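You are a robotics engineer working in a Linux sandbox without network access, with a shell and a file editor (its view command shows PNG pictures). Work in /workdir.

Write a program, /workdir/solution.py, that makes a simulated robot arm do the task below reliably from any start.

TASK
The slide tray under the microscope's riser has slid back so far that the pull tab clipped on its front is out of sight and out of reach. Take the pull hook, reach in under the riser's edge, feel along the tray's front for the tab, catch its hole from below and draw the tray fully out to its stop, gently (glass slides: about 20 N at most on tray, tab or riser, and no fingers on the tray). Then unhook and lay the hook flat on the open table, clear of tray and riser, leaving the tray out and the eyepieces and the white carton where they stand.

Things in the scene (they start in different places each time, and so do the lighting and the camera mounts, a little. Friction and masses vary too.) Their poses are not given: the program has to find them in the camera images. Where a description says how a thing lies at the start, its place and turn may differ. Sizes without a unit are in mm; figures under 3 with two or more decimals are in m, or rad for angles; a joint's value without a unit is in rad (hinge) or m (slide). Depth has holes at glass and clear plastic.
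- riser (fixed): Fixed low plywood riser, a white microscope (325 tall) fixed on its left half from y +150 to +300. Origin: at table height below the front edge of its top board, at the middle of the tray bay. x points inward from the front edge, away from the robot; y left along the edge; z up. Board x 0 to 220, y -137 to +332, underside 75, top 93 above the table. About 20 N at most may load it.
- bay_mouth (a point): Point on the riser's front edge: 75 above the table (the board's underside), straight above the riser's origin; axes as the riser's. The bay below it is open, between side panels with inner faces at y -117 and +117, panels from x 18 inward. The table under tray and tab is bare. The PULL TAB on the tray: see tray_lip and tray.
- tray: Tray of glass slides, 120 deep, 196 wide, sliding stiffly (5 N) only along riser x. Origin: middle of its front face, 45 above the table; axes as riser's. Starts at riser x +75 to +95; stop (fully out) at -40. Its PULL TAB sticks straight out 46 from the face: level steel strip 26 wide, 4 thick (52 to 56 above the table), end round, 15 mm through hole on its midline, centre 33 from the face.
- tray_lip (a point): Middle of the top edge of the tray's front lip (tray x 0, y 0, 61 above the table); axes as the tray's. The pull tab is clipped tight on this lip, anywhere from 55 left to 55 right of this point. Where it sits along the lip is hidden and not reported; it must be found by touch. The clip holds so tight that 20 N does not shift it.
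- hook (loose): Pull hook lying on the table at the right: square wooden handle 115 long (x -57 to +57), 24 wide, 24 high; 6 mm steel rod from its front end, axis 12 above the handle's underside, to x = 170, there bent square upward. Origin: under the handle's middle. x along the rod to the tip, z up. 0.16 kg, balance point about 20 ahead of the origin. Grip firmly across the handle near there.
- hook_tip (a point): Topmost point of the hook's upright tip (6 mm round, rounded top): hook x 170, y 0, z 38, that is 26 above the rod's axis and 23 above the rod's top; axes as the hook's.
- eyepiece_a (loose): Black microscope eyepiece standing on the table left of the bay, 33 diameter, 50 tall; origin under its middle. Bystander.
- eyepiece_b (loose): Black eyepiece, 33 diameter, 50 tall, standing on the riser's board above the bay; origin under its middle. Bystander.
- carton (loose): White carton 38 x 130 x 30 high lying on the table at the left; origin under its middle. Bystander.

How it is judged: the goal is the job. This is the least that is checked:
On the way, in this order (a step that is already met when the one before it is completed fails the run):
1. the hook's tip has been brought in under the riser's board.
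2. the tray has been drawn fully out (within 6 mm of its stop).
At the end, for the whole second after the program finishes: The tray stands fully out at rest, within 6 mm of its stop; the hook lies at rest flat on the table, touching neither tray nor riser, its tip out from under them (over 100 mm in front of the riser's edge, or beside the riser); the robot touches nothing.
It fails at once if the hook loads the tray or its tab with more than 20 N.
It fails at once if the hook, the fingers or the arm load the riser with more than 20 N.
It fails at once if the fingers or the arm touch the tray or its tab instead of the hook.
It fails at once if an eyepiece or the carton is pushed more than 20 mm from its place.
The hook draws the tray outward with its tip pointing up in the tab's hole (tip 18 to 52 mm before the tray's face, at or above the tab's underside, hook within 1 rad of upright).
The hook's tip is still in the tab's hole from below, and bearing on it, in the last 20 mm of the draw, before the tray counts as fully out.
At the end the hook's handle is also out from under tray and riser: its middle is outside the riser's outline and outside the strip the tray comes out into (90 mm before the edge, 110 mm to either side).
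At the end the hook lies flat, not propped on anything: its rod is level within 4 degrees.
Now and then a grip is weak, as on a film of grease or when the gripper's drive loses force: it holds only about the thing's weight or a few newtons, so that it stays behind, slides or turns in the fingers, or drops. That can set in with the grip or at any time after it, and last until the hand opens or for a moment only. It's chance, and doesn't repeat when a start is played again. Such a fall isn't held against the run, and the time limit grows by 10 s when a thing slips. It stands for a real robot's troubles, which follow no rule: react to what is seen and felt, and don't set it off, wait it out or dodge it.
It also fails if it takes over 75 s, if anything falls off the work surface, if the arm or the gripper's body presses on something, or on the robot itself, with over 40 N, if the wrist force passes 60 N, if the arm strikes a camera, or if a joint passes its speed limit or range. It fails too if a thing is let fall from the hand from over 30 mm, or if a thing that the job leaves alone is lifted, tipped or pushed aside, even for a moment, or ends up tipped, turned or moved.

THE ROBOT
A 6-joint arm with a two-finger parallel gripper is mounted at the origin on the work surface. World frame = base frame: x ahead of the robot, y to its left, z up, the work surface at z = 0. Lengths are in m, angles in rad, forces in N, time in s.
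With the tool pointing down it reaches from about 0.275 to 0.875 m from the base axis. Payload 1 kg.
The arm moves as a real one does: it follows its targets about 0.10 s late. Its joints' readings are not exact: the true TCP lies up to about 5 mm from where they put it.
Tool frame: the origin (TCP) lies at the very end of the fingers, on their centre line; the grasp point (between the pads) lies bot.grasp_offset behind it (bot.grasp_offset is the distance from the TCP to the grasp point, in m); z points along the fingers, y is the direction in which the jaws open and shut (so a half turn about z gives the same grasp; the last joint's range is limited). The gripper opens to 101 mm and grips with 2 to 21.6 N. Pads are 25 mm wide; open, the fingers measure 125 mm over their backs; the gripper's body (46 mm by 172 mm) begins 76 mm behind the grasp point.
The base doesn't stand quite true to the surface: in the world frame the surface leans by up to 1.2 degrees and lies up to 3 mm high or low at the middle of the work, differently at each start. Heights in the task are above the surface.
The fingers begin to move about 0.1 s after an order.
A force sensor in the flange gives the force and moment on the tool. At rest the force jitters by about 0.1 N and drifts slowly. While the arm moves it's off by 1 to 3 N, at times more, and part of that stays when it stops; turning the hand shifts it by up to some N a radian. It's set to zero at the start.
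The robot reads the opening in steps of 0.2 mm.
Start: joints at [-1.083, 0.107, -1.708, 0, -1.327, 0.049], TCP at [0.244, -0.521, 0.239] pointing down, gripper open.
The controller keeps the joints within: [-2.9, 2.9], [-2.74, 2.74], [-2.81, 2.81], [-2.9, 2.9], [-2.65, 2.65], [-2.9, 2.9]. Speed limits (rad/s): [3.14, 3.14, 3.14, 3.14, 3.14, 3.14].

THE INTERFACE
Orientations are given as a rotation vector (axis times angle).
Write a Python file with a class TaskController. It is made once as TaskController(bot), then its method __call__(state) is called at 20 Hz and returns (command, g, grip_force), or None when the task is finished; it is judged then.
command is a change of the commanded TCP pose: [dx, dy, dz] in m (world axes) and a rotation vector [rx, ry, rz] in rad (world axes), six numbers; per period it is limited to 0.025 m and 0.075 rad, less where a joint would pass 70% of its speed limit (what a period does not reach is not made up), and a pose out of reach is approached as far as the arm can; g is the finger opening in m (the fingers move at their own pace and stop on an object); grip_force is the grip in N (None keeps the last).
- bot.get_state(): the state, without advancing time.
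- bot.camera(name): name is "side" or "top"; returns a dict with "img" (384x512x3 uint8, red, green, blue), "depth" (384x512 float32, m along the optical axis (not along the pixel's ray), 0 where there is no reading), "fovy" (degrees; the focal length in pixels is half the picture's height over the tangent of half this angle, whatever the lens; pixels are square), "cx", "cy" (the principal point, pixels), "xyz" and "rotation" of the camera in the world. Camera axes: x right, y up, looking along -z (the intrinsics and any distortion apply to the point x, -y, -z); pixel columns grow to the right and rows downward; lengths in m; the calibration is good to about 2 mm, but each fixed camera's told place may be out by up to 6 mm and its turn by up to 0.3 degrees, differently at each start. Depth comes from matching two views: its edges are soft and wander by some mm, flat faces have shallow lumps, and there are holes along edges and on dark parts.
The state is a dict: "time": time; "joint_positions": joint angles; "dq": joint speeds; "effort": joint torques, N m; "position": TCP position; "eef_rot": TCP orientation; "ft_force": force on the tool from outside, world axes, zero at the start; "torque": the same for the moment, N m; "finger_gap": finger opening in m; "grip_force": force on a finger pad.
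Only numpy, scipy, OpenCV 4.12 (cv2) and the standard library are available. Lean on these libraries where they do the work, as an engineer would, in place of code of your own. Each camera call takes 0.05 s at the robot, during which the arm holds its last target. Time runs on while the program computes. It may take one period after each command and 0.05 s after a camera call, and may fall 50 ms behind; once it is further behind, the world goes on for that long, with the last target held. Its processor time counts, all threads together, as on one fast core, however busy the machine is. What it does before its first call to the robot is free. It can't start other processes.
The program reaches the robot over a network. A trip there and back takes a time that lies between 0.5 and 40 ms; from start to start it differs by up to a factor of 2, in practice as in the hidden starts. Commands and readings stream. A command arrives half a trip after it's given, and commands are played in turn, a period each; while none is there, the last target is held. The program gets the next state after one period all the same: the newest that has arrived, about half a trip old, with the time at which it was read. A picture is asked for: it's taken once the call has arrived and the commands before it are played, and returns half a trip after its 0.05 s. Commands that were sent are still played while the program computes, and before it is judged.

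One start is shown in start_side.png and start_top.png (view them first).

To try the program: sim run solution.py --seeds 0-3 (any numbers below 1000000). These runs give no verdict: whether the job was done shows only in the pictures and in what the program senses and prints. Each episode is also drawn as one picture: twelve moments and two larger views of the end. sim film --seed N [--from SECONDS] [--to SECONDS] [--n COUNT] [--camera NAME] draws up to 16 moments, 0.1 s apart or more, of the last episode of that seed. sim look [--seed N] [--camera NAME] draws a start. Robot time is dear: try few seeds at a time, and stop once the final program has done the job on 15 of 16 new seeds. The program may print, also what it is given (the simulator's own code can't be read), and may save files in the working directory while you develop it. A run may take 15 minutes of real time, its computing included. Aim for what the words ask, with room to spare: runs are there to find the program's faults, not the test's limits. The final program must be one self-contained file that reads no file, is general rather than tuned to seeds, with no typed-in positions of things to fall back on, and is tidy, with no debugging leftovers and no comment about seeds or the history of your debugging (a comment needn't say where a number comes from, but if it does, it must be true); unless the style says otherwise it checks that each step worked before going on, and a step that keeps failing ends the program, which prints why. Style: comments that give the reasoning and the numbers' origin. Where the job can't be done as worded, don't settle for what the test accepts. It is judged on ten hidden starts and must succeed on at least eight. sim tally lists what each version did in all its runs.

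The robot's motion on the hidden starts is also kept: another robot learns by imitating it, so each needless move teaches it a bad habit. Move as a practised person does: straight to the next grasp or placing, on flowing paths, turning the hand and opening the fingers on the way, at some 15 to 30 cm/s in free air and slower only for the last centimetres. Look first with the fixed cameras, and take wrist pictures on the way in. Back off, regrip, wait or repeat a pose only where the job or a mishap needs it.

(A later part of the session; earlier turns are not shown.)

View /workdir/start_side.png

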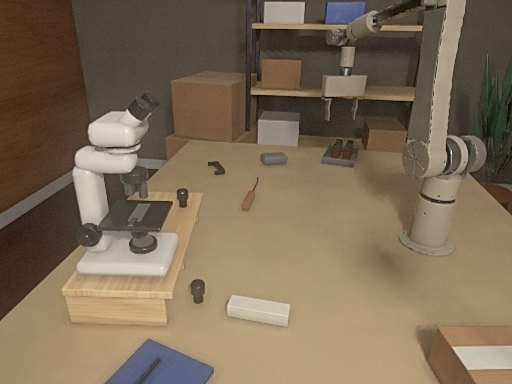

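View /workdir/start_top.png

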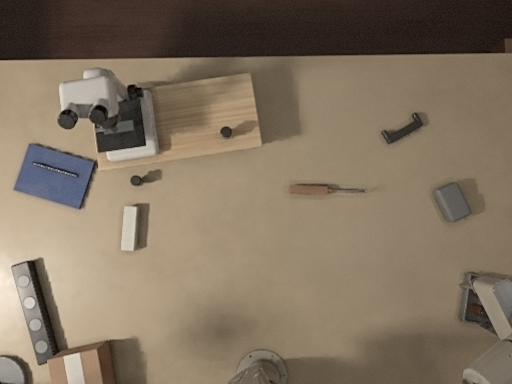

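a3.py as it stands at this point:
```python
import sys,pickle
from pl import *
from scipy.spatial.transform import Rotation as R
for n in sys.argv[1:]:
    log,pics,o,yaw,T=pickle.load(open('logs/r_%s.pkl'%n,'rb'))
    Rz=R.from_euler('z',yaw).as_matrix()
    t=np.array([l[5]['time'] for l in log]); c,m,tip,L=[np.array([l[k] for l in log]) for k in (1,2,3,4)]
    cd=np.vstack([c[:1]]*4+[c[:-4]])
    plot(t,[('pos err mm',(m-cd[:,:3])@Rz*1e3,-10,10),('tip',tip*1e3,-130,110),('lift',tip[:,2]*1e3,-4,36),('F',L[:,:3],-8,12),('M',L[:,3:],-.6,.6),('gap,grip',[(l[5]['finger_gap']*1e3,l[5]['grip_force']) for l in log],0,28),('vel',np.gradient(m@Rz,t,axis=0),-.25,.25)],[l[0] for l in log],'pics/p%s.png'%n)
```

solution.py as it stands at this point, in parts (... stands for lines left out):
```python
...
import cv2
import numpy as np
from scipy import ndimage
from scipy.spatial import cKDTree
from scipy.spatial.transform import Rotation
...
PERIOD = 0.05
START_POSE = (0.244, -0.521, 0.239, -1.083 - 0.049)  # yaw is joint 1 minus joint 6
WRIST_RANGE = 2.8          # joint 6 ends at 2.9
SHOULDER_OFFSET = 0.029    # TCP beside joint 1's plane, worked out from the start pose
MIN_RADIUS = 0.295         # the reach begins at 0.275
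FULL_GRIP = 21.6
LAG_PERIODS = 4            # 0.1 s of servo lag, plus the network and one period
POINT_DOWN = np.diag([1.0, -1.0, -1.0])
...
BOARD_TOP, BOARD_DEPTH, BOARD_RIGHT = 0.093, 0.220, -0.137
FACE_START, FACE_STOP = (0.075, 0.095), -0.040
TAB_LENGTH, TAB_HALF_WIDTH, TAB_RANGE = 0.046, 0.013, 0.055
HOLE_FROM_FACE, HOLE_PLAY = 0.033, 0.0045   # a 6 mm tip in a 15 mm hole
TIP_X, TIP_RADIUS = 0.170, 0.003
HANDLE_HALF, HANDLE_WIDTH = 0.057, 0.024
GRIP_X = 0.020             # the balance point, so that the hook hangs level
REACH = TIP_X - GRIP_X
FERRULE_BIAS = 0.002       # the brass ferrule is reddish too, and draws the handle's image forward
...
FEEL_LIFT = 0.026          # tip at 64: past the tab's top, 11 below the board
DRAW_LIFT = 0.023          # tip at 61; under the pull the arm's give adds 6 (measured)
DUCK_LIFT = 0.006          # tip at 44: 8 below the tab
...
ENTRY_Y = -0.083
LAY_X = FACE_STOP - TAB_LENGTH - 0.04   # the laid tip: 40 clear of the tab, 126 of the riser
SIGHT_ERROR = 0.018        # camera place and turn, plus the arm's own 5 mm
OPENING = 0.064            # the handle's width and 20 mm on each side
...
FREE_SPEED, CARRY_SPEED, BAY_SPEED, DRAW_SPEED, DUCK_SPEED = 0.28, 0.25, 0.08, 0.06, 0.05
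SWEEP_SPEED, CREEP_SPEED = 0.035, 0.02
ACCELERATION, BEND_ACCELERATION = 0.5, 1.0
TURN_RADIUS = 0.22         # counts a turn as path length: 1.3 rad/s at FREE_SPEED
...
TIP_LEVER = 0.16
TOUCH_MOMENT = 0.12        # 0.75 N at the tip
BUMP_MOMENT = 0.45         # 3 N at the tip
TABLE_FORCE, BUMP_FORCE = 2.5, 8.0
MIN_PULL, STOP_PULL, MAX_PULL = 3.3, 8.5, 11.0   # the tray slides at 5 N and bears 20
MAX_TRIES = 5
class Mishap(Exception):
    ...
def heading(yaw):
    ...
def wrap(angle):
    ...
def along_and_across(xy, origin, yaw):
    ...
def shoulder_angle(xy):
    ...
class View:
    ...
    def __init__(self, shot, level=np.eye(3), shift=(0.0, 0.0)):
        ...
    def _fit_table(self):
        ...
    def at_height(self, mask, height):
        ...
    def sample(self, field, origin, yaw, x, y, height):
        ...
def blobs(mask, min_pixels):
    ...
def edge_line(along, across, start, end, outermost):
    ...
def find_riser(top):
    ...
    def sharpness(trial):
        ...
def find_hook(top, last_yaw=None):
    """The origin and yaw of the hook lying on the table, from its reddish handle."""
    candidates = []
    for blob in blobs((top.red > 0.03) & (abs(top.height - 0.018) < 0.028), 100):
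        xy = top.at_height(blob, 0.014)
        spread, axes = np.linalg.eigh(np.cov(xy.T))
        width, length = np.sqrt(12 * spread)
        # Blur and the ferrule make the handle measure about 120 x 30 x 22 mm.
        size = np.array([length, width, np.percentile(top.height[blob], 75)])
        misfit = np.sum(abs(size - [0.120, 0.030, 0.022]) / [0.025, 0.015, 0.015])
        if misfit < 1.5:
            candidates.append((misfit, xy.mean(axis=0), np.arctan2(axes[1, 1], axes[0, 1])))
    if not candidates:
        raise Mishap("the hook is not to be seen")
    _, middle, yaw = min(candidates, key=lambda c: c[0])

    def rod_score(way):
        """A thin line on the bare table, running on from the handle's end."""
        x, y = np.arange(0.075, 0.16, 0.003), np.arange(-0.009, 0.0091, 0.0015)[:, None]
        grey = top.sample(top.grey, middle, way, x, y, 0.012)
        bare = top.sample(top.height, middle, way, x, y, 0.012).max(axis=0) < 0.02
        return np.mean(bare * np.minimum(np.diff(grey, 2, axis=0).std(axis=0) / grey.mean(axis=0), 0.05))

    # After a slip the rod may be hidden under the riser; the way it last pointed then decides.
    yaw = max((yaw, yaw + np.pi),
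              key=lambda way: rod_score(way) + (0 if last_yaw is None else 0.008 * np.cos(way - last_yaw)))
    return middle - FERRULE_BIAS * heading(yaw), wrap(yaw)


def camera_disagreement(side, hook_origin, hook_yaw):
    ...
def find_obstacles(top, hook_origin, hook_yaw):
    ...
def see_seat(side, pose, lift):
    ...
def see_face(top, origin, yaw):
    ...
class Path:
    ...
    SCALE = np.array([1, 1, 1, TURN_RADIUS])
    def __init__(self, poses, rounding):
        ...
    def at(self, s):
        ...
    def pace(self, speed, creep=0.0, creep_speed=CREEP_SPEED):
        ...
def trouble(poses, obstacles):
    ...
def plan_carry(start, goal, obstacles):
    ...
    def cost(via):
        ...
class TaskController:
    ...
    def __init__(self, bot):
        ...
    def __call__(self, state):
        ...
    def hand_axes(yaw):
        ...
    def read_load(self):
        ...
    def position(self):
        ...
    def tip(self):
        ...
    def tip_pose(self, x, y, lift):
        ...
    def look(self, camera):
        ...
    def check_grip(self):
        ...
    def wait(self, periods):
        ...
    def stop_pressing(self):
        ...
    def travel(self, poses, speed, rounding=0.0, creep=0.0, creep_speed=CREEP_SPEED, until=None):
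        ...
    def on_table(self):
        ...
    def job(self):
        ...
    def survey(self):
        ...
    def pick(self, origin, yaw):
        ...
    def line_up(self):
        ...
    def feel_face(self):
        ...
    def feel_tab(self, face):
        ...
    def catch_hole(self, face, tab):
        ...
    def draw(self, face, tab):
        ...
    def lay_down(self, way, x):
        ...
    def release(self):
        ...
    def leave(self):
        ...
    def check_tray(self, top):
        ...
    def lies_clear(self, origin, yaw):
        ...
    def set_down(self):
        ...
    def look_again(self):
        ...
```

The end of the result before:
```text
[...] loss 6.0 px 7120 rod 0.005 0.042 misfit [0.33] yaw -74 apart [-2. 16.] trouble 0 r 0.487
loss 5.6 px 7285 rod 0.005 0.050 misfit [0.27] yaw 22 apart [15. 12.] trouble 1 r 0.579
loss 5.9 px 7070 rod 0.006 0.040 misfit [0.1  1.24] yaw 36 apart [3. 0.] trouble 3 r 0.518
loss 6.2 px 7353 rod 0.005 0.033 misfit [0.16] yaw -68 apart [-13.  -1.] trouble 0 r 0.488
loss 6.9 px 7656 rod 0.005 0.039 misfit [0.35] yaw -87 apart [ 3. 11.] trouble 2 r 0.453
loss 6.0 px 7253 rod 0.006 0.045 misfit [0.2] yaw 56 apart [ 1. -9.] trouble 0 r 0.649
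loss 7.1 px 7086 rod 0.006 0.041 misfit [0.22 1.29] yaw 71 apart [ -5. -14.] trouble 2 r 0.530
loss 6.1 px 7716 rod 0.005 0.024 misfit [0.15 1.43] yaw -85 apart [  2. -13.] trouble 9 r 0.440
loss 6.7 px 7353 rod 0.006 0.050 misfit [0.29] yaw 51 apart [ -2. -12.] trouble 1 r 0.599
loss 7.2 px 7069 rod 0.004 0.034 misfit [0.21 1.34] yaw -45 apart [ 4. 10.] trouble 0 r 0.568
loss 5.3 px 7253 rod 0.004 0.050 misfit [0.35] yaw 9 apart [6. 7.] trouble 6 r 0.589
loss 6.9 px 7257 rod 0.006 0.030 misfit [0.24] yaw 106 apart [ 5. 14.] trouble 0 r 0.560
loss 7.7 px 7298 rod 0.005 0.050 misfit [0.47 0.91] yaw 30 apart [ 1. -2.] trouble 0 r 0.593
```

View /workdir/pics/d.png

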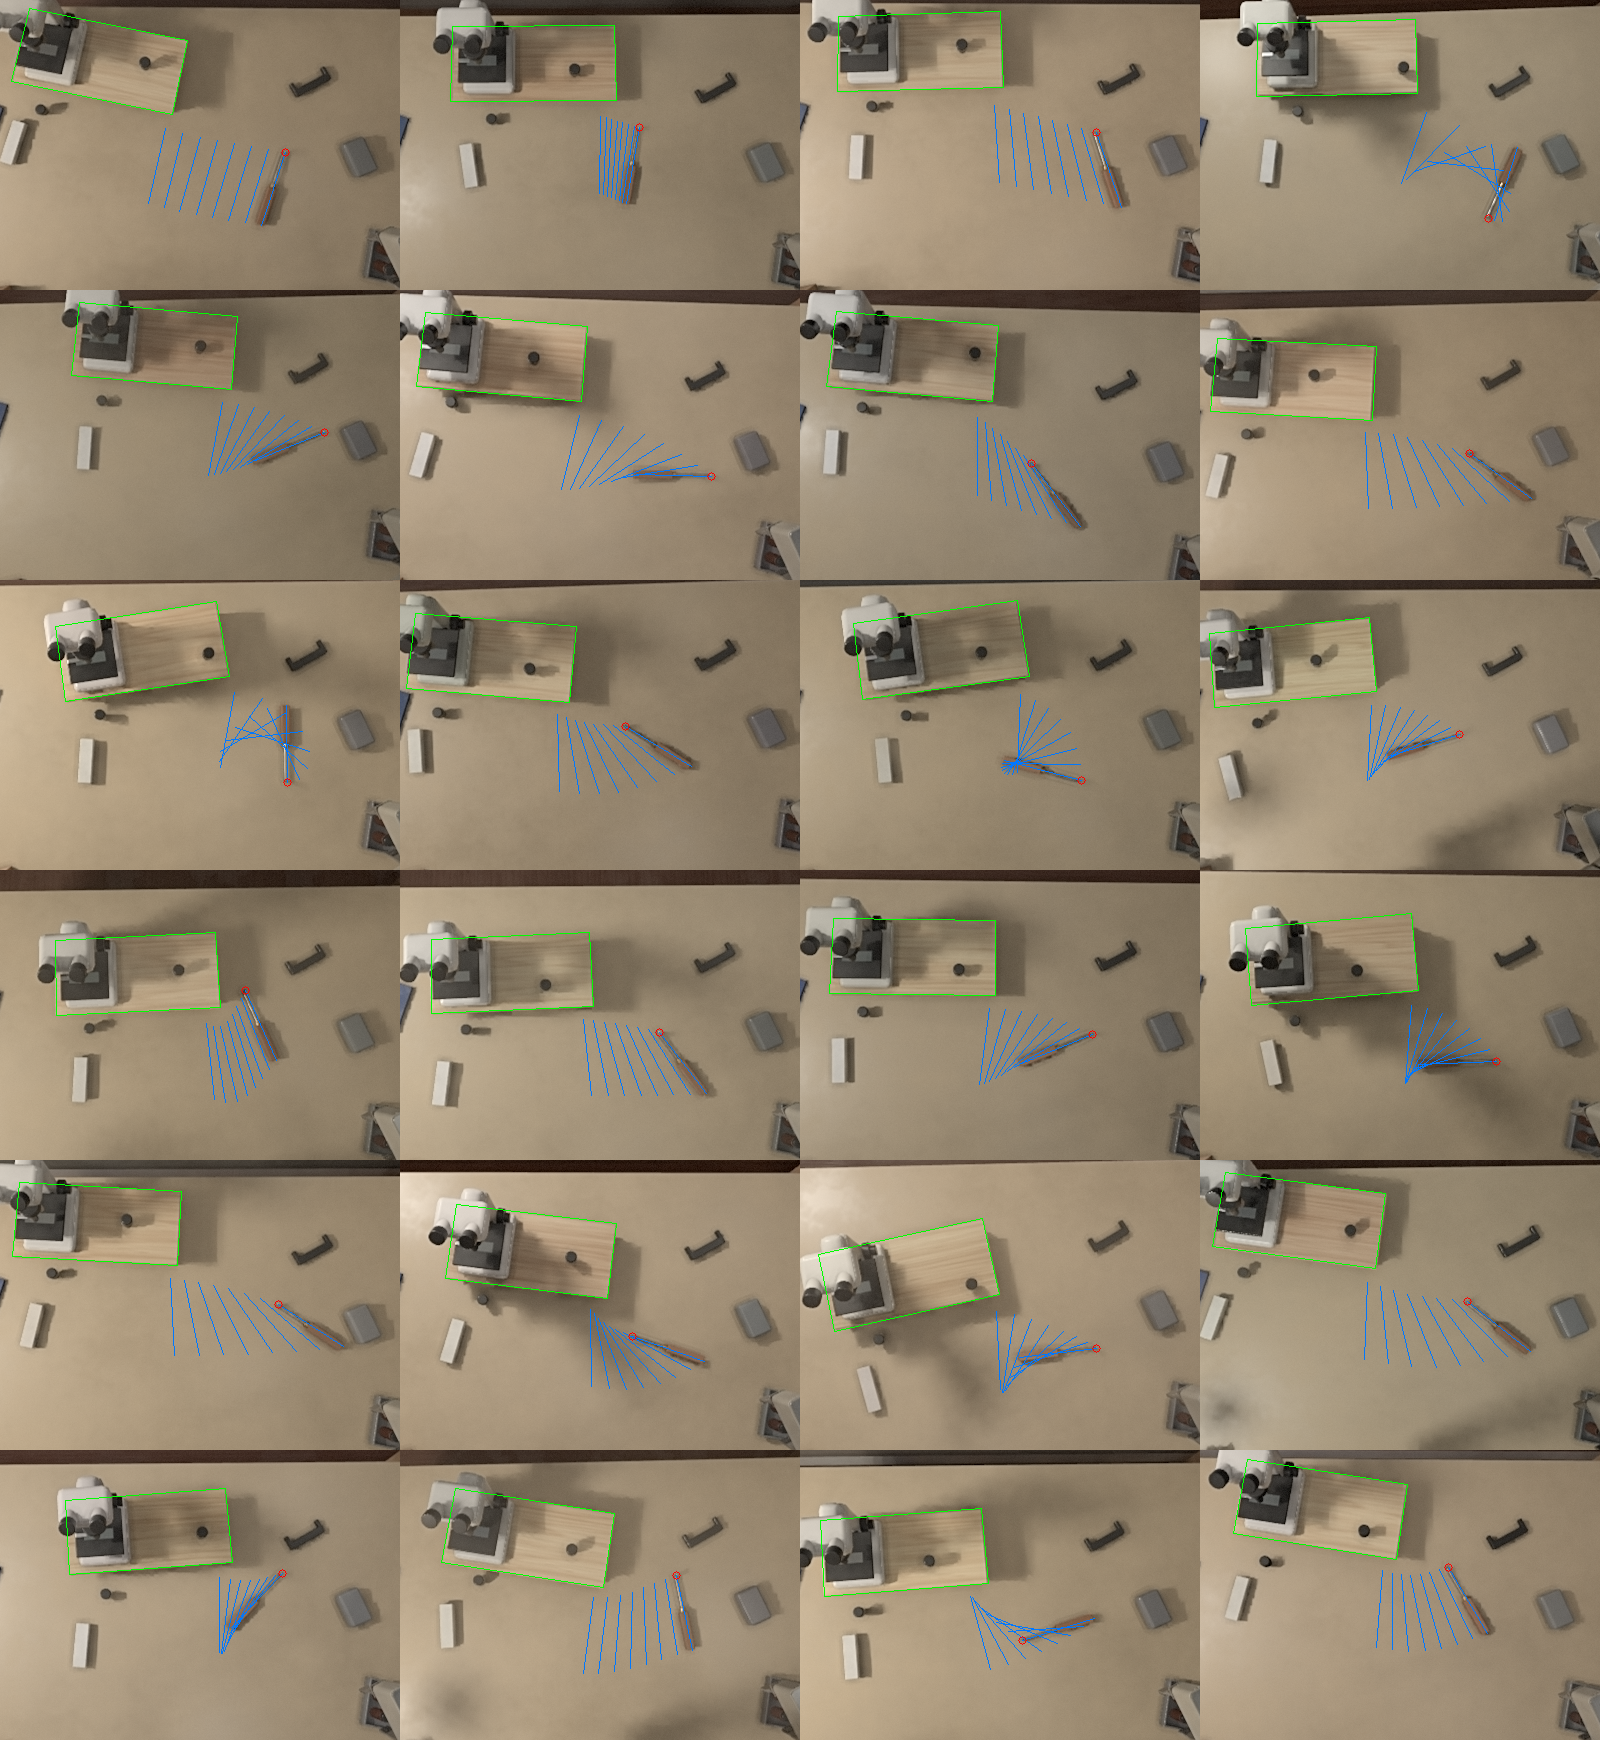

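```bash
cd /workdir; python3 - <<'E'
import glob,pickle,numpy as np
s=open('solution.py').read()
s=s.replace("        if misfit < 1.5:","        if misfit<2: print('%.2f'%misfit,xy.mean(0).round(2),'red %.3f grey %.2f'%(np.median(top.red[blob]),np.median(top.grey[blob])/np.median(top.grey)),end=' | ')\n        if misfit < 1.5:")
exec(s)
for f in sorted(glob.glob('data/x*')):
    find_hook(View(pickle.load(open(f,'rb'))['top'][0])); print()
for f in ['630_117','608_47','619_5','586_28','662_50']:
    log,pics,o,yaw,T=pickle.load(open('logs/r_%s.pkl'%f,'rb')); find_hook(View([p for p in pics if p[0]=='top'][1][1],T)); print('again')
E
```

```text
0.42 [ 0.35 -0.3 ] red 0.061 grey 0.73 | 
0.22 [ 0.43 -0.17] red 0.049 grey 0.79 | 
0.43 [ 0.41 -0.42] red 0.053 grey 0.74 | 1.70 [0.04 0.44] red 0.057 grey 0.45 | 2.00 [1.01 0.41] red 0.046 grey 0.44 | 
0.29 [ 0.46 -0.43] red 0.057 grey 0.71 | 1.23 [0.06 0.44] red 0.079 grey 0.44 | 1.63 [0.99 0.21] red 0.138 grey 0.23 | 
1.65 [0.04 0.44] red 0.080 grey 0.45 | 0.41 [ 0.46 -0.32] red 0.042 grey 0.79 | 
0.49 [ 0.42 -0.29] red 0.052 grey 0.73 | 
0.37 [ 0.35 -0.29] red 0.043 grey 0.71 | 1.64 [0.06 0.44] red 0.059 grey 0.45 | 
0.22 [ 0.39 -0.46] red 0.054 grey 0.76 | 1.92 [0.06 0.45] red 0.060 grey 0.52 | 
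0.27 [ 0.52 -0.36] red 0.053 grey 0.73 | 1.24 [0.05 0.45] red 0.067 grey 0.53 | 
0.16 [ 0.42 -0.3 ] red 0.051 grey 0.79 | 1.17 [0.05 0.44] red 0.067 grey 0.53 | 
0.31 [ 0.4  -0.17] red 0.048 grey 0.86 | 1.17 [0.05 0.44] red 0.058 grey 0.48 | 
0.33 [ 0.45 -0.14] red 0.065 grey 0.77 | 
0.27 [ 0.47 -0.32] red 0.057 grey 0.73 | 
0.10 [ 0.37 -0.36] red 0.047 grey 0.77 | 1.24 [0.06 0.45] red 0.051 grey 0.58 | 
0.16 [ 0.43 -0.2 ] red 0.048 grey 0.86 | 1.93 [0.07 0.46] red 0.073 grey 0.44 | 
0.35 [ 0.39 -0.22] red 0.061 grey 0.54 | 1.91 [0.04 0.43] red 0.069 grey 0.46 | 
0.20 [ 0.46 -0.46] red 0.046 grey 0.74 | 
0.22 [ 0.4  -0.36] red 0.052 grey 0.79 | 1.29 [0.05 0.44] red 0.071 grey 0.51 | 
0.15 [ 0.37 -0.21] red 0.046 grey 0.83 | 1.43 [0.05 0.45] red 0.066 grey 0.49 | 
0.29 [ 0.44 -0.41] red 0.059 grey 0.72 | 
0.21 [ 0.49 -0.25] red 0.047 grey 0.80 | 1.34 [0.05 0.44] red 0.065 grey 0.50 | 
0.35 [ 0.43 -0.39] red 0.038 grey 0.80 | 1.55 [0.05 0.44] red 0.042 grey 0.53 | 
0.24 [ 0.46 -0.34] red 0.060 grey 0.75 | 1.67 [0.06 0.44] red 0.068 grey 0.51 | 
0.47 [ 0.48 -0.34] red 0.056 grey 0.80 | 0.91 [0.04 0.44] red 0.062 grey 0.50 | 
0.32 [ 0.51 -0.43] red 0.062 grey 0.74 | again
0.33 [0.42 0.05] red 0.045 grey 0.79 | again
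0.45 [0.51 0.03] red 0.047 grey 0.87 | again
0.46 [ 0.35 -0.01] red 0.046 grey 0.82 | again
0.07 [ 0.53 -0.17] red 0.054 grey 0.60 | 1.64 [0.07 0.45] red 0.068 grey 0.51 | again
```

```bash
cd /workdir; python3 - <<'E'
s=open('solution.py').read()
def rep(a,b):
    global s
    assert s.count(a)==1,a
    s=s.replace(a,b)
rep('''    for blob in blobs((top.red > 0.03) & (abs(top.height - 0.018) < 0.028), 100):
''','''    low = (abs(top.height - 0.018) < 0.028) & (top.points[..., 0] > 0.15)
    # The handle is 0.04 to 0.065 redder than the table, depending on the light.
    for blob in blobs(low & (top.red > 0.03), 100) + blobs(low & (top.red > 0.02), 100):
''')
rep("misfit < 1.5","misfit < 1.2")
open('solution.py','w').write(s)
import glob,pickle,time
exec(s)
for f in sorted(glob.glob('data/x*')):
    v=View(pickle.load(open(f,'rb'))['top'][0]); t=time.time(); a=find_hook(v); t=time.time()-t; v.red*=.65; b=find_hook(v); print(((a[0]-b[0])*1e3).round(1),round(np.degrees(a[1]-b[1]),1),round(t,3),end=' | ')
E
cat solution.py
```

```text
[-0.1  0.1] 0.0 0.014 | [0.1 0.1] 0.0 0.012 | [1.1 0.2] 0.9 0.016 | [-0.2  0.2] -0.2 0.015 | [-0.5  1.5] -0.1 0.014 | [ 0.  -0.4] 0.6 0.015 | [0.5 0.5] 0.2 0.012 | [-0.2  0.1] -0.0 0.012 | [-0.  0.] -0.0 0.016 | [-0.1 -0. ] -0.1 0.012 | [-0.3 -0.6] 0.2 0.005 | [-0.4  0. ] 0.0 0.011 | [0.  0.1] -0.0 0.01 | [0.1 0.2] -0.2 0.017 | [ 0.2 -0.2] 0.4 0.014 | [ 0.3 -1. ] 0.9 0.012 | [-0.1 -0.4] 0.0 0.009 | [0.1 0.3] 0.2 0.016 | [-0.1  0.2] -0.1 0.015 | [-0.1 -0.1] -0.1 0.017 | [-0.   0.1] 0.1 0.011 | [ 2.1 -0.7] -0.4 0.011 | [-0.1 -0. ] -0.1 0.01 | [0.4 0.2] -0.2 0.008 | """Draw the slide tray out from under the riser with the pull hook.

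The top camera finds the riser and the hook. The rest is done by touch: the
fingertips find the table, the hook's tip finds the tray's face and then the
side of the tab, and those two contacts fix the hole. Every move is guarded by
the wrist sensor. After any mishap the hook is set down, looked for and gripped
afresh, which also ends a weak grip.

Units are m, rad, N and s. A hand pose is (x, y, z, yaw) in the "level" frame:
the world frame leaned to match the table. The fingers always point straight
at the table, and yaw is the direction of the held hook.
"""
import cv2
import numpy as np
from scipy import ndimage
from scipy.spatial import cKDTree
from scipy.spatial.transform import Rotation

# Robot, from its description.
PERIOD = 0.05
START_POSE = (0.244, -0.521, 0.239, -1.083 - 0.049)  # yaw is joint 1 minus joint 6
WRIST_RANGE = 2.8          # joint 6 ends at 2.9
SHOULDER_OFFSET = 0.029    # TCP beside joint 1's plane, worked out from the start pose
MIN_RADIUS = 0.295         # the reach begins at 0.275
FULL_GRIP = 21.6
LAG_PERIODS = 4            # 0.1 s of servo lag, plus the network and one period
POINT_DOWN = np.diag([1.0, -1.0, -1.0])

# Riser, tray and hook, from the task's sizes.
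BOARD_TOP, BOARD_DEPTH, BOARD_RIGHT = 0.093, 0.220, -0.137
FACE_START, FACE_STOP = (0.075, 0.095), -0.040
TAB_LENGTH, TAB_HALF_WIDTH, TAB_RANGE = 0.046, 0.013, 0.055
HOLE_FROM_FACE, HOLE_PLAY = 0.033, 0.0045   # a 6 mm tip in a 15 mm hole
TIP_X, TIP_RADIUS = 0.170, 0.003
HANDLE_HALF, HANDLE_WIDTH = 0.057, 0.024
GRIP_X = 0.020             # the balance point, so that the hook hangs level
REACH = TIP_X - GRIP_X
FERRULE_BIAS = 0.002       # the brass ferrule is reddish too, and draws the handle's image forward

# Lifts of the hook above the table. Its tip stands 38 mm high, the tab lies at
# 52 to 56 and the board's underside at 75.
FEEL_LIFT = 0.026          # tip at 64: past the tab's top, 11 below the board
DRAW_LIFT = 0.023          # tip at 61; under the pull the arm's give adds 6 (measured)
DUCK_LIFT = 0.006          # tip at 44: 8 below the tab
# The tip goes in between the tab's farthest place (-71 with the tip's radius)
# and the tray's corner (-98).
ENTRY_Y = -0.083
LAY_X = FACE_STOP - TAB_LENGTH - 0.04   # the laid tip: 40 clear of the tab, 126 of the riser
SIGHT_ERROR = 0.018        # camera place and turn, plus the arm's own 5 mm
OPENING = 0.064            # the handle's width and 20 mm on each side

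# Speeds. The arm gives about 1 N/mm sideways and 4 N/mm downward (measured) and
# runs on for some 0.15 s, so the creep speeds keep the touches to a few N.
FREE_SPEED, CARRY_SPEED, BAY_SPEED, DRAW_SPEED, DUCK_SPEED = 0.28, 0.25, 0.08, 0.06, 0.05
SWEEP_SPEED, CREEP_SPEED = 0.035, 0.02
ACCELERATION, BEND_ACCELERATION = 0.5, 1.0
TURN_RADIUS = 0.22         # counts a turn as path length: 1.3 rad/s at FREE_SPEED

# Loads. Through the tip's lever on the wrist sensor the moment (noise about
# 0.01 N m, measured) shows a touch far better than the force does.
TIP_LEVER = 0.16
TOUCH_MOMENT = 0.12        # 0.75 N at the tip
BUMP_MOMENT = 0.45         # 3 N at the tip
TABLE_FORCE, BUMP_FORCE = 2.5, 8.0
MIN_PULL, STOP_PULL, MAX_PULL = 3.3, 8.5, 11.0   # the tray slides at 5 N and bears 20
MAX_TRIES = 5


class Mishap(Exception):
    """A step did not work; the message says why."""


def heading(yaw):
    return np.stack([np.cos(yaw), np.sin(yaw)], axis=-1)


def wrap(angle):
    return (angle + np.pi) % (2 * np.pi) - np.pi


def along_and_across(xy, origin, yaw):
    return (xy - origin) @ heading(yaw), (xy - origin) @ heading(yaw + np.pi / 2)


def shoulder_angle(xy):
    """Joint 1 with the hand over `xy`. Joint 6 is this angle minus the hand's yaw."""
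    x, y = np.transpose(xy)
    return np.arctan2(y, x) + np.arcsin(SHOULDER_OFFSET / np.hypot(x, y))


# ---------------------------------------------------------------- seeing

class View:
    """One picture. Heights count from the table as this same picture shows it,
    which cancels most of the error in the camera's told place."""

    def __init__(self, shot, level=np.eye(3), shift=(0.0, 0.0)):
        depth = shot["depth"]
        rows, cols = depth.shape
        self.focal = rows / 2 / np.tan(np.radians(shot["fovy"]) / 2)
        self.centre = np.array([shot["cx"], shot["cy"]])
        self.axes = level.T @ Rotation.from_rotvec(shot["rotation"]).as_matrix()
        self.eye = level.T @ shot["xyz"] + [*shift, 0]
        u = (np.arange(cols) - shot["cx"]) / self.focal
        v = (shot["cy"] - np.arange(rows)) / self.focal
        self.rays = u[None, :, None] * self.axes[:, 0] + (v[:, None, None] * self.axes[:, 1] - self.axes[:, 2])
        self.points = self.eye + self.rays * depth[..., None]
        self.valid = depth > 0
        self.plane = self._fit_table()
        self.height = (self.points @ np.r_[-self.plane[:2], 1] - self.plane[2]) * self.valid
        img = shot["img"].astype(np.float32)
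        self.grey = (img[..., 0] + img[..., 1] + img[..., 2]) / 3 + 1
        # Redness as a ratio holds under shadows; the handle has about twice the table's.
        red = (img[..., 0] - img[..., 1]) / (3 * self.grey)
        self.red = red - np.median(red[self.valid & (abs(self.height) < 0.003)][::5])

    def _fit_table(self):
        """The plane z = a x + b y + c through the bare table ahead of the robot."""
        p = self.points[::4, ::4][self.valid[::4, ::4]]
        p = p[(p[:, 0] > 0.15) & (p[:, 0] < 0.8) & (abs(p[:, 1]) < 0.5) & (abs(p[:, 2]) < 0.04)]
        terms = np.c_[p[:, :2], np.ones(len(p))]
        plane = np.array([0, 0, np.median(p[:, 2])])
        for band in (0.02, 0.01, 0.005, 0.004):
            near = abs(terms @ plane - p[:, 2]) < band
            plane = np.linalg.lstsq(terms[near], p[near, 2], rcond=None)[0]
        return plane

    def at_height(self, mask, height):
        """Where the masked pixels' rays meet a known height: sharper than their depth."""
        rays, normal = self.rays[mask], np.r_[-self.plane[:2], 1]
        distance = (self.plane[2] + height - normal @ self.eye) / (rays @ normal)
        return self.eye[:2] + rays[:, :2] * distance[:, None]

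    def sample(self, field, origin, yaw, x, y, height):
        """The image `field` at points given in a frame lying on the table."""
        x, y, height = np.broadcast_arrays(x, y, height)
        xy = origin + x[..., None] * heading(yaw) + y[..., None] * heading(yaw + np.pi / 2)
        z = height + xy @ self.plane[:2] + self.plane[2]
        p = (np.concatenate([xy, z[..., None]], axis=-1) - self.eye) @ self.axes
        uv = self.centre + self.focal * p[..., :2] * [1, -1] / -p[..., 2:]
        return ndimage.map_coordinates(field, [uv[..., 1], uv[..., 0]], order=1, mode="nearest")


def blobs(mask, min_pixels):
    """The connected parts of a mask, largest first."""
    _, labels, stats, _ = cv2.connectedComponentsWithStats(mask.astype(np.uint8))
    areas = stats[1:, cv2.CC_STAT_AREA]
    return [labels == k + 1 for k in np.argsort(-areas) if areas[k] >= min_pixels]


def edge_line(along, across, start, end, outermost):
    """An edge of a point set over start < along < end: its slope and its median offset."""
    bins = np.floor((along - start) / 0.008).astype(int)
    used = np.unique(bins[(along > start) & (along < end)])
    edge = np.array([outermost(across[bins == b]) for b in used])
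    line = cv2.fitLine(np.c_[used * 0.008, edge].astype(np.float32) * 1000, cv2.DIST_HUBER, 0, 0.01, 0.001).ravel()
    return line[1] / line[0], np.median(edge)


def find_riser(top):
    """The riser's origin and yaw, from the outline of its board."""
    flat = top.valid & (abs(top.height - BOARD_TOP) < 0.011) & (top.points[..., 0] > MIN_RADIUS)
    found = blobs(ndimage.binary_opening(flat), 3000)   # the bare part covers some 7000 pixels
    if not found:
        raise Mishap("the riser's board is not to be seen")
    xy = top.at_height(found[0], BOARD_TOP)
    # Of the four ways the rectangle could face, inward is the one away from the robot.
    yaw = wrap(4 * np.radians(cv2.minAreaRect(xy.astype(np.float32))[2])) / 4
    for _ in range(3):
        x, y = along_and_across(xy, 0, yaw)
        end = np.percentile(y, 0.5)
        # The microscope hides the back edge from 0.29 m past the board's right end.
        front_slope, front = edge_line(y, x, end + 0.015, end + 0.26, np.min)
        back_slope, back = edge_line(y, x, end + 0.015, end + 0.26, np.max)
        _, right = edge_line(x, y, front + 0.015, back - 0.015, np.min)
        turn = (front_slope + back_slope) / 2
        # Soft depth edges eat into every side alike; the known depth tells by how much.
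        loss = (BOARD_DEPTH - (back - front)) / 2
        origin = (front - loss) * heading(yaw) + (right - loss - BOARD_RIGHT) * heading(yaw + np.pi / 2)
        yaw -= turn
    if abs(loss) > 0.02:
        raise Mishap("what looks like the riser's board has the wrong size")

    def sharpness(trial):
        """Averaged along the true edges, the colour picture keeps its steps across them."""
        x, y = np.arange(-0.012, 0.0121, 0.001)[:, None], np.arange(-0.125, 0.3, 0.003)
        strips = (top.sample(top.grey, origin, trial, x, y, BOARD_TOP),
                  top.sample(top.grey, origin, trial, x + BOARD_DEPTH, y[y < 0.11], BOARD_TOP))
        return sum(np.sum(np.diff(np.log(strip).sum(axis=1)) ** 2) for strip in strips)

    # Depth leaves half a degree of doubt, a millimetre or two along the tray's front.
    return origin, max(yaw + np.radians(np.arange(-1.2, 1.21, 0.1)), key=sharpness)


def find_hook(top, last_yaw=None):
    """The origin and yaw of the hook lying on the table, from its reddish handle."""
    candidates = []
    low = (abs(top.height - 0.018) < 0.028) & (top.points[..., 0] > 0.15)
    # The handle is 0.04 to 0.065 redder than the table, depending on the light.
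    for blob in blobs(low & (top.red > 0.03), 100) + blobs(low & (top.red > 0.02), 100):
        xy = top.at_height(blob, 0.014)
        spread, axes = np.linalg.eigh(np.cov(xy.T))
        width, length = np.sqrt(12 * spread)
        # Blur and the ferrule make the handle measure about 120 x 30 x 22 mm.
        size = np.array([length, width, np.percentile(top.height[blob], 75)])
        misfit = np.sum(abs(size - [0.120, 0.030, 0.022]) / [0.025, 0.015, 0.015])
        if misfit < 1.2:
            candidates.append((misfit, xy.mean(axis=0), np.arctan2(axes[1, 1], axes[0, 1])))
    if not candidates:
        raise Mishap("the hook is not to be seen")
    _, middle, yaw = min(candidates, key=lambda c: c[0])

    def rod_score(way):
        """A thin line on the bare table, running on from the handle's end."""
        x, y = np.arange(0.075, 0.16, 0.003), np.arange(-0.009, 0.0091, 0.0015)[:, None]
        grey = top.sample(top.grey, middle, way, x, y, 0.012)
        bare = top.sample(top.height, middle, way, x, y, 0.012).max(axis=0) < 0.02
        return np.mean(bare * np.minimum(np.diff(grey, 2, axis=0).std(axis=0) / grey.mean(axis=0), 0.05))

    # After a slip the rod may be hidden under the riser; the way it last pointed then decides.
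    yaw = max((yaw, yaw + np.pi),
              key=lambda way: rod_score(way) + (0 if last_yaw is None else 0.008 * np.cos(way - last_yaw)))
    return middle - FERRULE_BIAS * heading(yaw), wrap(yaw)


def camera_disagreement(side, hook_origin, hook_yaw):
    """How far the side camera places the handle from where the top camera does."""
    middle = hook_origin + FERRULE_BIAS * heading(hook_yaw)
    for blob in blobs((side.red > 0.03) & (abs(side.height) < 0.045) & (side.rays[..., 2] < -0.1), 50):
        offset = side.at_height(blob, HANDLE_WIDTH / 2).mean(axis=0) - middle
        if np.linalg.norm(offset) < 0.03:
            return offset
    return np.zeros(2)   # hidden from the side: the top camera has to do alone


def find_obstacles(top, hook_origin, hook_yaw):
    """What stands on the table, the hook aside. Above 0.15 m it is mostly the arm."""
    height = cv2.medianBlur(top.height.astype(np.float32), 3)
    xy = top.points[top.valid & (height > 0.012) & (height < 0.15)][::3, :2]
    x, y = along_and_across(xy, hook_origin, hook_yaw)
    return cKDTree(xy[(abs(y) > 0.025) | (x < -HANDLE_HALF - 0.012) | (x > TIP_X + 0.012)])


def see_seat(side, pose, lift):
    """How the hook sits in a hand at `pose`: (slide forward, rise, nose-up pitch).

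    Between flat pads it can only move in their plane, which the side camera faces
    once the hook points at the riser. None if the handle is not there."""
    x, z = np.meshgrid(np.arange(-0.13, 0.055, 0.0015), np.arange(-0.05, 0.05, 0.0015))
    red = side.sample(side.red, pose[:2], pose[3], x, 0.0, z + lift + HANDLE_WIDTH / 2)
    # The opening removes thin red fringes; a finger cuts the handle in two.
    mask = ndimage.binary_opening(red > max(0.02, 0.55 * np.percentile(red, 95)), np.ones((7, 5)))
    mask = np.any(blobs(mask, 80)[:2], axis=0)
    if mask.sum() < 600:   # the whole handle covers some 1800 cells
        return None
    pitch = np.polyfit(x[mask], z[mask], 1)
    slide = np.percentile(x[mask], 1) + HANDLE_HALF + GRIP_X
    return np.array([slide, pitch[1], np.arctan(pitch[0])])


def see_face(top, origin, yaw):
    """Riser x of the tray's front, or 0 while it is still under the board."""
    x, y = np.arange(-0.07, 0, 0.001), np.arange(-0.085, 0.086, 0.005)[:, None]
    # The lip stands 61 mm high; its soft edge lies where half of that is read.
    raised = top.sample(np.where(top.valid, top.height, 0.061), origin, yaw, x, y, 0.055) > 0.03
    return np.median(np.where(raised, x, 0).min(axis=1))


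# ---------------------------------------------------------------- paths

class Path:
    """Straight lines through hand poses, with the corners rounded off."""

    SCALE = np.array([1, 1, 1, TURN_RADIUS])

    def __init__(self, poses, rounding):
        poses = np.array(poses) * self.SCALE
        t = np.linspace(0, 1, 12)[:, None]
        points = [poses[:1]]
        for before, corner, after in zip(poses, poses[1:], poses[2:]):
            a, b = (corner + (p - corner) * min(0.5, rounding / (np.linalg.norm(p - corner) + 1e-9))
                    for p in (before, after))
            points.append((1 - t) ** 2 * a + 2 * t * (1 - t) * corner + t ** 2 * b)
        self.points = np.vstack(points + [poses[-1:]])
        self.distance = np.r_[0, np.cumsum(np.linalg.norm(np.diff(self.points, axis=0), axis=1))]
< truncated lines 286-410 >
...the fingers")

    # ------------------------------------------------------------ moving

    def wait(self, periods):
        for _ in range(periods):
            yield

    def stop_pressing(self):
        """Call the target back to where the hand is; left ahead, it presses ever harder."""
        self.pose = np.r_[self.position(), self.pose[3]]
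        self.unloading = 10

    def travel(self, poses, speed, rounding=0.0, creep=0.0, creep_speed=CREEP_SPEED, until=None):
        """Move through `poses`. True if `until` reported a touch in the last `creep` of
        the way; any other load is a mishap."""
        path = Path([self.pose, *poses], rounding)
        distances = path.pace(speed, creep, creep_speed)
        if until:   # the hand is still on its way when the target arrives
            distances = np.r_[distances, [path.length] * (LAG_PERIODS - 2)]
        for s in distances:
            self.pose = path.at(s)
            yield
            self.check_grip()
            if self.unloading:
                continue
            if until and s >= path.length - creep and until():
                self.stop_pressing()
                return True
            if np.linalg.norm(self.load[:3]) > BUMP_FORCE or np.linalg.norm(self.load[3:]) > BUMP_MOMENT:
                self.stop_pressing()
                raise Mishap("something was in the way")
        return False

    def on_table(self):
        return self.load[2] > TABLE_FORCE

    # ------------------------------------------------------------ steps

    def job(self):
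        try:
            hook = self.survey()
        except Mishap:
            hook = self.survey()   # depth noise differs from picture to picture
        for _ in range(MAX_TRIES):
            try:
                yield from self.pick(*hook)
                if self.tray_out:
                    x, y, _ = self.tip()
                    self.seat = see_seat(self.look("side"), self.pose, 0.0)
                    yield from self.lay_down([(x, y, DUCK_LIFT)], LAY_X)
                else:
                    yield from self.line_up()
                    face = yield from self.feel_face()
                    tab = yield from self.feel_tab(face)
                    yield from self.catch_hole(face, tab)
                    x, y = yield from self.draw(face, tab)
                    # The stop ties the hand to the riser more exactly than the camera did.
                    error = x - (FACE_STOP - HOLE_FROM_FACE)
                    yield from self.lay_down([(x, y, DRAW_LIFT), (x, y, DUCK_LIFT)], LAY_X + error)
                if (yield from self.leave()):
                    break
            except Mishap as why:
                print(f"At {self.state['time']:.1f} s: {why}; setting the hook down to start afresh.")
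                yield from self.set_down()
            hook = yield from self.look_again()
            if self.tray_out and self.lies_clear(*hook):
                break
        else:
            raise Mishap(f"the job was not done after {MAX_TRIES} tries")
        print("The tray is out and the hook lies on the table.")

    def survey(self):
        """Find the table, the riser and the hook. The cameras' errors are independent, so
        what they say of the table's lean and of the handle's place is averaged."""
        top_shot, side_shot = self.bot.camera("top"), self.bot.camera("side")
        plane = (View(top_shot).plane + View(side_shot).plane) / 2
        self.level = Rotation.from_rotvec([plane[1], -plane[0], 0]).as_matrix()
        self.pose[:3] = self.level.T @ self.sent[0]
        apart = camera_disagreement(View(side_shot, self.level), *find_hook(View(top_shot, self.level)))
        self.shift = {"top": apart / 2, "side": -apart / 2}
        top = View(top_shot, self.level, self.shift["top"])
        self.origin, self.yaw = find_riser(top)
        hook = find_hook(top)
        self.obstacles = find_obstacles(top, *hook)
        # At the middle of the work the table is within 3 mm of z = 0: closer than the cameras tell.
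        middle = (self.origin + hook[0]) / 2
        self.table_z = (self.level.T @ [*middle, np.clip(plane @ [*middle, 1], -0.002, 0.002)])[2]
        return hook

    def pick(self, origin, yaw):
        """Come down astride the handle until the fingertips feel the table, and grip.
        That puts the whole pads on the handle, whatever the camera's error in height."""
        xy = origin + GRIP_X * heading(yaw)
        shoulder = shoulder_angle(xy)
        # Where joint 6 falls short (by 0.35 at most), the closing fingers turn the hook the rest.
        yaw = shoulder + np.clip(wrap(yaw - shoulder), -WRIST_RANGE, WRIST_RANGE)
        self.opening = OPENING
        above, below = ([*xy, self.table_z + z, yaw] for z in (0.11, -0.012))
        if not (yield from self.travel([above, below], FREE_SPEED, 0.07, creep=0.023,
                                       until=lambda: self.on_table() or self.state["grip_force"] > 1)):
            raise Mishap("the fingers did not find the table")
        self.table_z = self.pose[2]
        self.pose[2] += 0.004   # so that the fingertips do not scrape as they close
        self.opening = 0.0
        for _ in range(25):
            yield
            if self.state["finger_gap"] < HANDLE_WIDTH + 0.001 and self.state["grip_force"] > 1:
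                break
        yield from self.wait(2)
        self.grip_z, self.seat, self.holding = self.position()[2], None, True
        self.check_grip()

    def line_up(self):
        """Carry the hook low to the mouth of the bay, and see that it still sits level."""
        mouth = min(-0.03, self.face_range[0] - TAB_LENGTH - 0.005)
        goal = self.tip_pose(mouth, self.entry_y, FEEL_LIFT)
        x, y, _ = self.tip()
        if x > mouth and abs(y) < -BOARD_RIGHT:   # set down in the bay: back out beneath the tab
            yield from self.travel([self.pose + [0, 0, DUCK_LIFT, 0], self.tip_pose(mouth, y, DUCK_LIFT), goal],
                                   BAY_SPEED, 0.01)
        else:
            lifted = self.pose + [0, 0, FEEL_LIFT, 0]
            yield from self.travel([lifted, plan_carry(lifted, goal, self.obstacles), goal], CARRY_SPEED, np.inf)
        yield from self.wait(2)
        self.seat = see_seat(self.look("side"), self.pose, FEEL_LIFT)
        # 12 mm of sinking, or 0.07 of pitch, use up the tip's room between tab and board.
        if self.seat is None or np.any(abs(self.seat) > [SIGHT_ERROR + 0.006, 0.012, 0.07]):
            raise Mishap("the hook has shifted in the fingers")

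    def feel_face(self):
        """Reach in beside every place the tab can be. Returns the riser x of the tray's face."""
        near, far = self.face_range
        goal = self.tip_pose(far, self.entry_y, FEEL_LIFT)
        try:
            if not (yield from self.travel([goal], BAY_SPEED, creep=far - near + TIP_RADIUS, creep_speed=0.025,
                                           until=lambda: self.load[4] > TOUCH_MOMENT)):
                raise Mishap("the tip did not find the tray's face")
        except Mishap:
            # It may have met the tab or missed the tray's corner: try to either side in turn.
            self.entry_y = ENTRY_Y + (0.01 if self.entry_y <= ENTRY_Y else -0.01)
            raise
        return self.tip()[0] + TIP_RADIUS

    def feel_tab(self, face):
        """Sweep left along the tray's front. Returns the riser y of the tab's midline."""
        x = face - 0.027   # clear of the clip, and short of the tab's round end
        start, end = self.entry_y, TAB_RANGE + SIGHT_ERROR - TAB_HALF_WIDTH
        self.entry_y = ENTRY_Y
        poses = [self.tip_pose(x, start, FEEL_LIFT), self.tip_pose(x, end, FEEL_LIFT)]
        if not (yield from self.travel(poses, DUCK_SPEED, 0.006, creep=end - start + 0.005, creep_speed=SWEEP_SPEED,
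                                       until=lambda: self.load[5] < -TOUCH_MOMENT)):
            raise Mishap("the tip did not find the tab")
        # The hook has sprung by about 1 mm when the touch is noticed (measured).
        return self.tip()[1] - 0.001 + TIP_RADIUS + TAB_HALF_WIDTH

    def catch_hole(self, face, tab):
        """Duck under the tab and rise into its hole."""
        x, beside = face - HOLE_FROM_FACE, tab - TAB_HALF_WIDTH - TIP_RADIUS - 0.004
        way = [(x + 0.004, beside, FEEL_LIFT - 0.003), (x + 0.002, beside, DUCK_LIFT),
               (x, tab, DUCK_LIFT), (x, tab, DRAW_LIFT)]
        # The rounded tip rubs as it finds its way in; steel above it stops it with more.
        if (yield from self.travel([self.tip_pose(*p) for p in way], DUCK_SPEED, 0.005, creep=0.013,
                                   creep_speed=0.025, until=lambda: self.load[4] > 2 * TOUCH_MOMENT)):
            raise Mishap("the tip met the tab's underside instead of its hole")

    def draw(self, face, tab):
        """Pull until the stop is felt. Returns where the middle of the hole then is."""
        start, stop = face - HOLE_FROM_FACE, FACE_STOP - HOLE_FROM_FACE - HOLE_PLAY
        end = stop - SIGHT_ERROR - 0.015   # the target runs ahead by the arm's give and lag
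        line = Path([self.tip_pose(x, tab, DRAW_LIFT) for x in (start, end)], 0.0)
        y, pulls, places = tab, [], [start] * 2
        self.pulling = True
        try:
            for s in line.pace(DRAW_SPEED, creep=stop + SIGHT_ERROR - end):
                self.pose = self.tip_pose(start - s, y, DRAW_LIFT)
                yield
                self.check_grip()
                tip = self.tip()
                # The force wanders and the moment also feels friction in the hole: take their mean.
                pulls.append((self.load[0] - self.load[4] / TIP_LEVER) / 2)
                places.append(tip[0])
                stalled = places[-3] - places[-1] < CREEP_SPEED * PERIOD
                if pulls[-1] > (STOP_PULL if stalled else MAX_PULL):
                    break
                # After 30 mm the slack is long taken up. A pull that is missing, or that
                # sags, means that the tip is not in the hole or the handle is sliding.
                if s > 0.03 and np.mean(pulls[-5:]) < max(MIN_PULL, 0.7 * np.median(pulls)):
                    raise Mishap("the hook is not drawing the tray")
                y += 0.0005 * self.load[5]   # give way to side loads, 1.5 mm/s per N
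            else:
                raise Mishap("the tray's stop was not felt")
        finally:
            self.pulling = False
            self.stop_pressing()
            # What another try may assume: the tray has come at most as far as the hand has,
            # and if it came at all the tab is here.
            drawn = self.tip()[0] + HOLE_PLAY + HOLE_FROM_FACE
            self.face_range = [min(drawn, face) - SIGHT_ERROR, face + SIGHT_ERROR]
            if max(pulls, default=0) > MIN_PULL:
                self.entry_y = max(ENTRY_Y, tab - 0.04)
        if tip[0] > stop + SIGHT_ERROR + 0.005:
            raise Mishap("the tray jammed short of its stop")
        self.tray_out = True
        return tip[0] + HOLE_PLAY, tip[1]

    def lay_down(self, way, x):
        """Drop out of the hole, back out beneath the tab, lower the hook and let go."""
        y = way[-1][1]
        # Straight back may be too near the robot's base; then the hook goes to one side.
        aside = np.linspace(-0.2, 0.1, 61)
        spots = np.array([self.tip_pose(x, y + dy, DUCK_LIFT) for dy in aside])
        spot = spots[np.argmin(abs(aside) + 30 * trouble(spots, self.obstacles))]
        down = spot - [0, 0, DUCK_LIFT + 0.008, 0]
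        poses = [self.tip_pose(*p) for p in way] + [spot, down]
        if not (yield from self.travel(poses, BAY_SPEED, 0.005, creep=0.014, creep_speed=0.015, until=self.on_table)):
            raise Mishap("the hook did not come to rest on the table")
        yield from self.release()

    def release(self):
        self.holding, self.opening = False, OPENING
        for _ in range(20):
            yield
            if self.state["finger_gap"] > HANDLE_WIDTH + 0.015:
                break

    def leave(self):
        """Lift the hand away. True if the cameras show the tray out and the hook where it was laid."""
        laid = self.pose
        yield from self.travel([laid + [0, 0, 0.08, 0]], FREE_SPEED)
        yield from self.wait(2)
        self.check_tray(self.look("top"))
        seat = see_seat(self.look("side"), laid, 0.0)
        return (self.tray_out and self.seat is not None and seat is not None
                and seat[0] - self.seat[0] < 0.012 and abs(seat[2]) < 0.07)

    def check_tray(self, top):
        """The stop is known by touch; the camera (good to some mm) only guards against a false one."""
        face = see_face(top, self.origin, self.yaw)
        if self.tray_out and face > FACE_STOP + 0.01:
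            print("The tray is not fully out after all.")
            self.tray_out = False
        self.face_range[0] = max(self.face_range[0], face - SIGHT_ERROR)
        if face < -0.01:   # in plain sight, so it is no farther in either
            self.face_range[1] = face + SIGHT_ERROR

    def lies_clear(self, origin, yaw):
        """Whether the whole hook lies over 100 mm before the riser's edge, with some to spare."""
        ends = origin + np.array([[-HANDLE_HALF], [TIP_X]]) * heading(yaw)
        return along_and_across(ends, self.origin, self.yaw)[0].max() < -0.11

    def set_down(self):
        """Lower the hook where it is, which also takes the tip out of the hole, and let go."""
        still_held = self.holding and self.state["finger_gap"] > HANDLE_WIDTH - 0.003
        self.holding = False
        yield from self.wait(self.unloading)
        if still_held:
            down = [*self.pose[:2], self.grip_z, self.pose[3]]
            try:
                yield from self.travel([down], 0.03, creep=1.0, creep_speed=0.03, until=self.on_table)
            except Mishap:
                pass   # a tilted hook lands on one end first, and settles as the fingers open
        yield from self.release()

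    def look_again(self):
        """Clear the top camera's view and find the hook. The arm reaches in on the left of
        the hand, so the hand rises and swings left, round the base."""
        last_yaw = self.pose[3]
        way = [np.array([*self.pose[:2], self.table_z + 0.15, last_yaw])]
        for swings_left in (1, 0):
            azimuth = np.arctan2(self.pose[1], self.pose[0]) + 0.55
            way.append(np.array([*(0.36 * heading(azimuth)), self.table_z + 0.15, self.pose[3] + 0.55]))
            yield from self.travel(way, FREE_SPEED, 0.07)
            yield from self.wait(2)
            top = self.look("top")
            try:
                hook = find_hook(top, last_yaw)
            except Mishap:
                if not swings_left:
                    raise
                way = []
            else:
                self.check_tray(top)
                return hook
```

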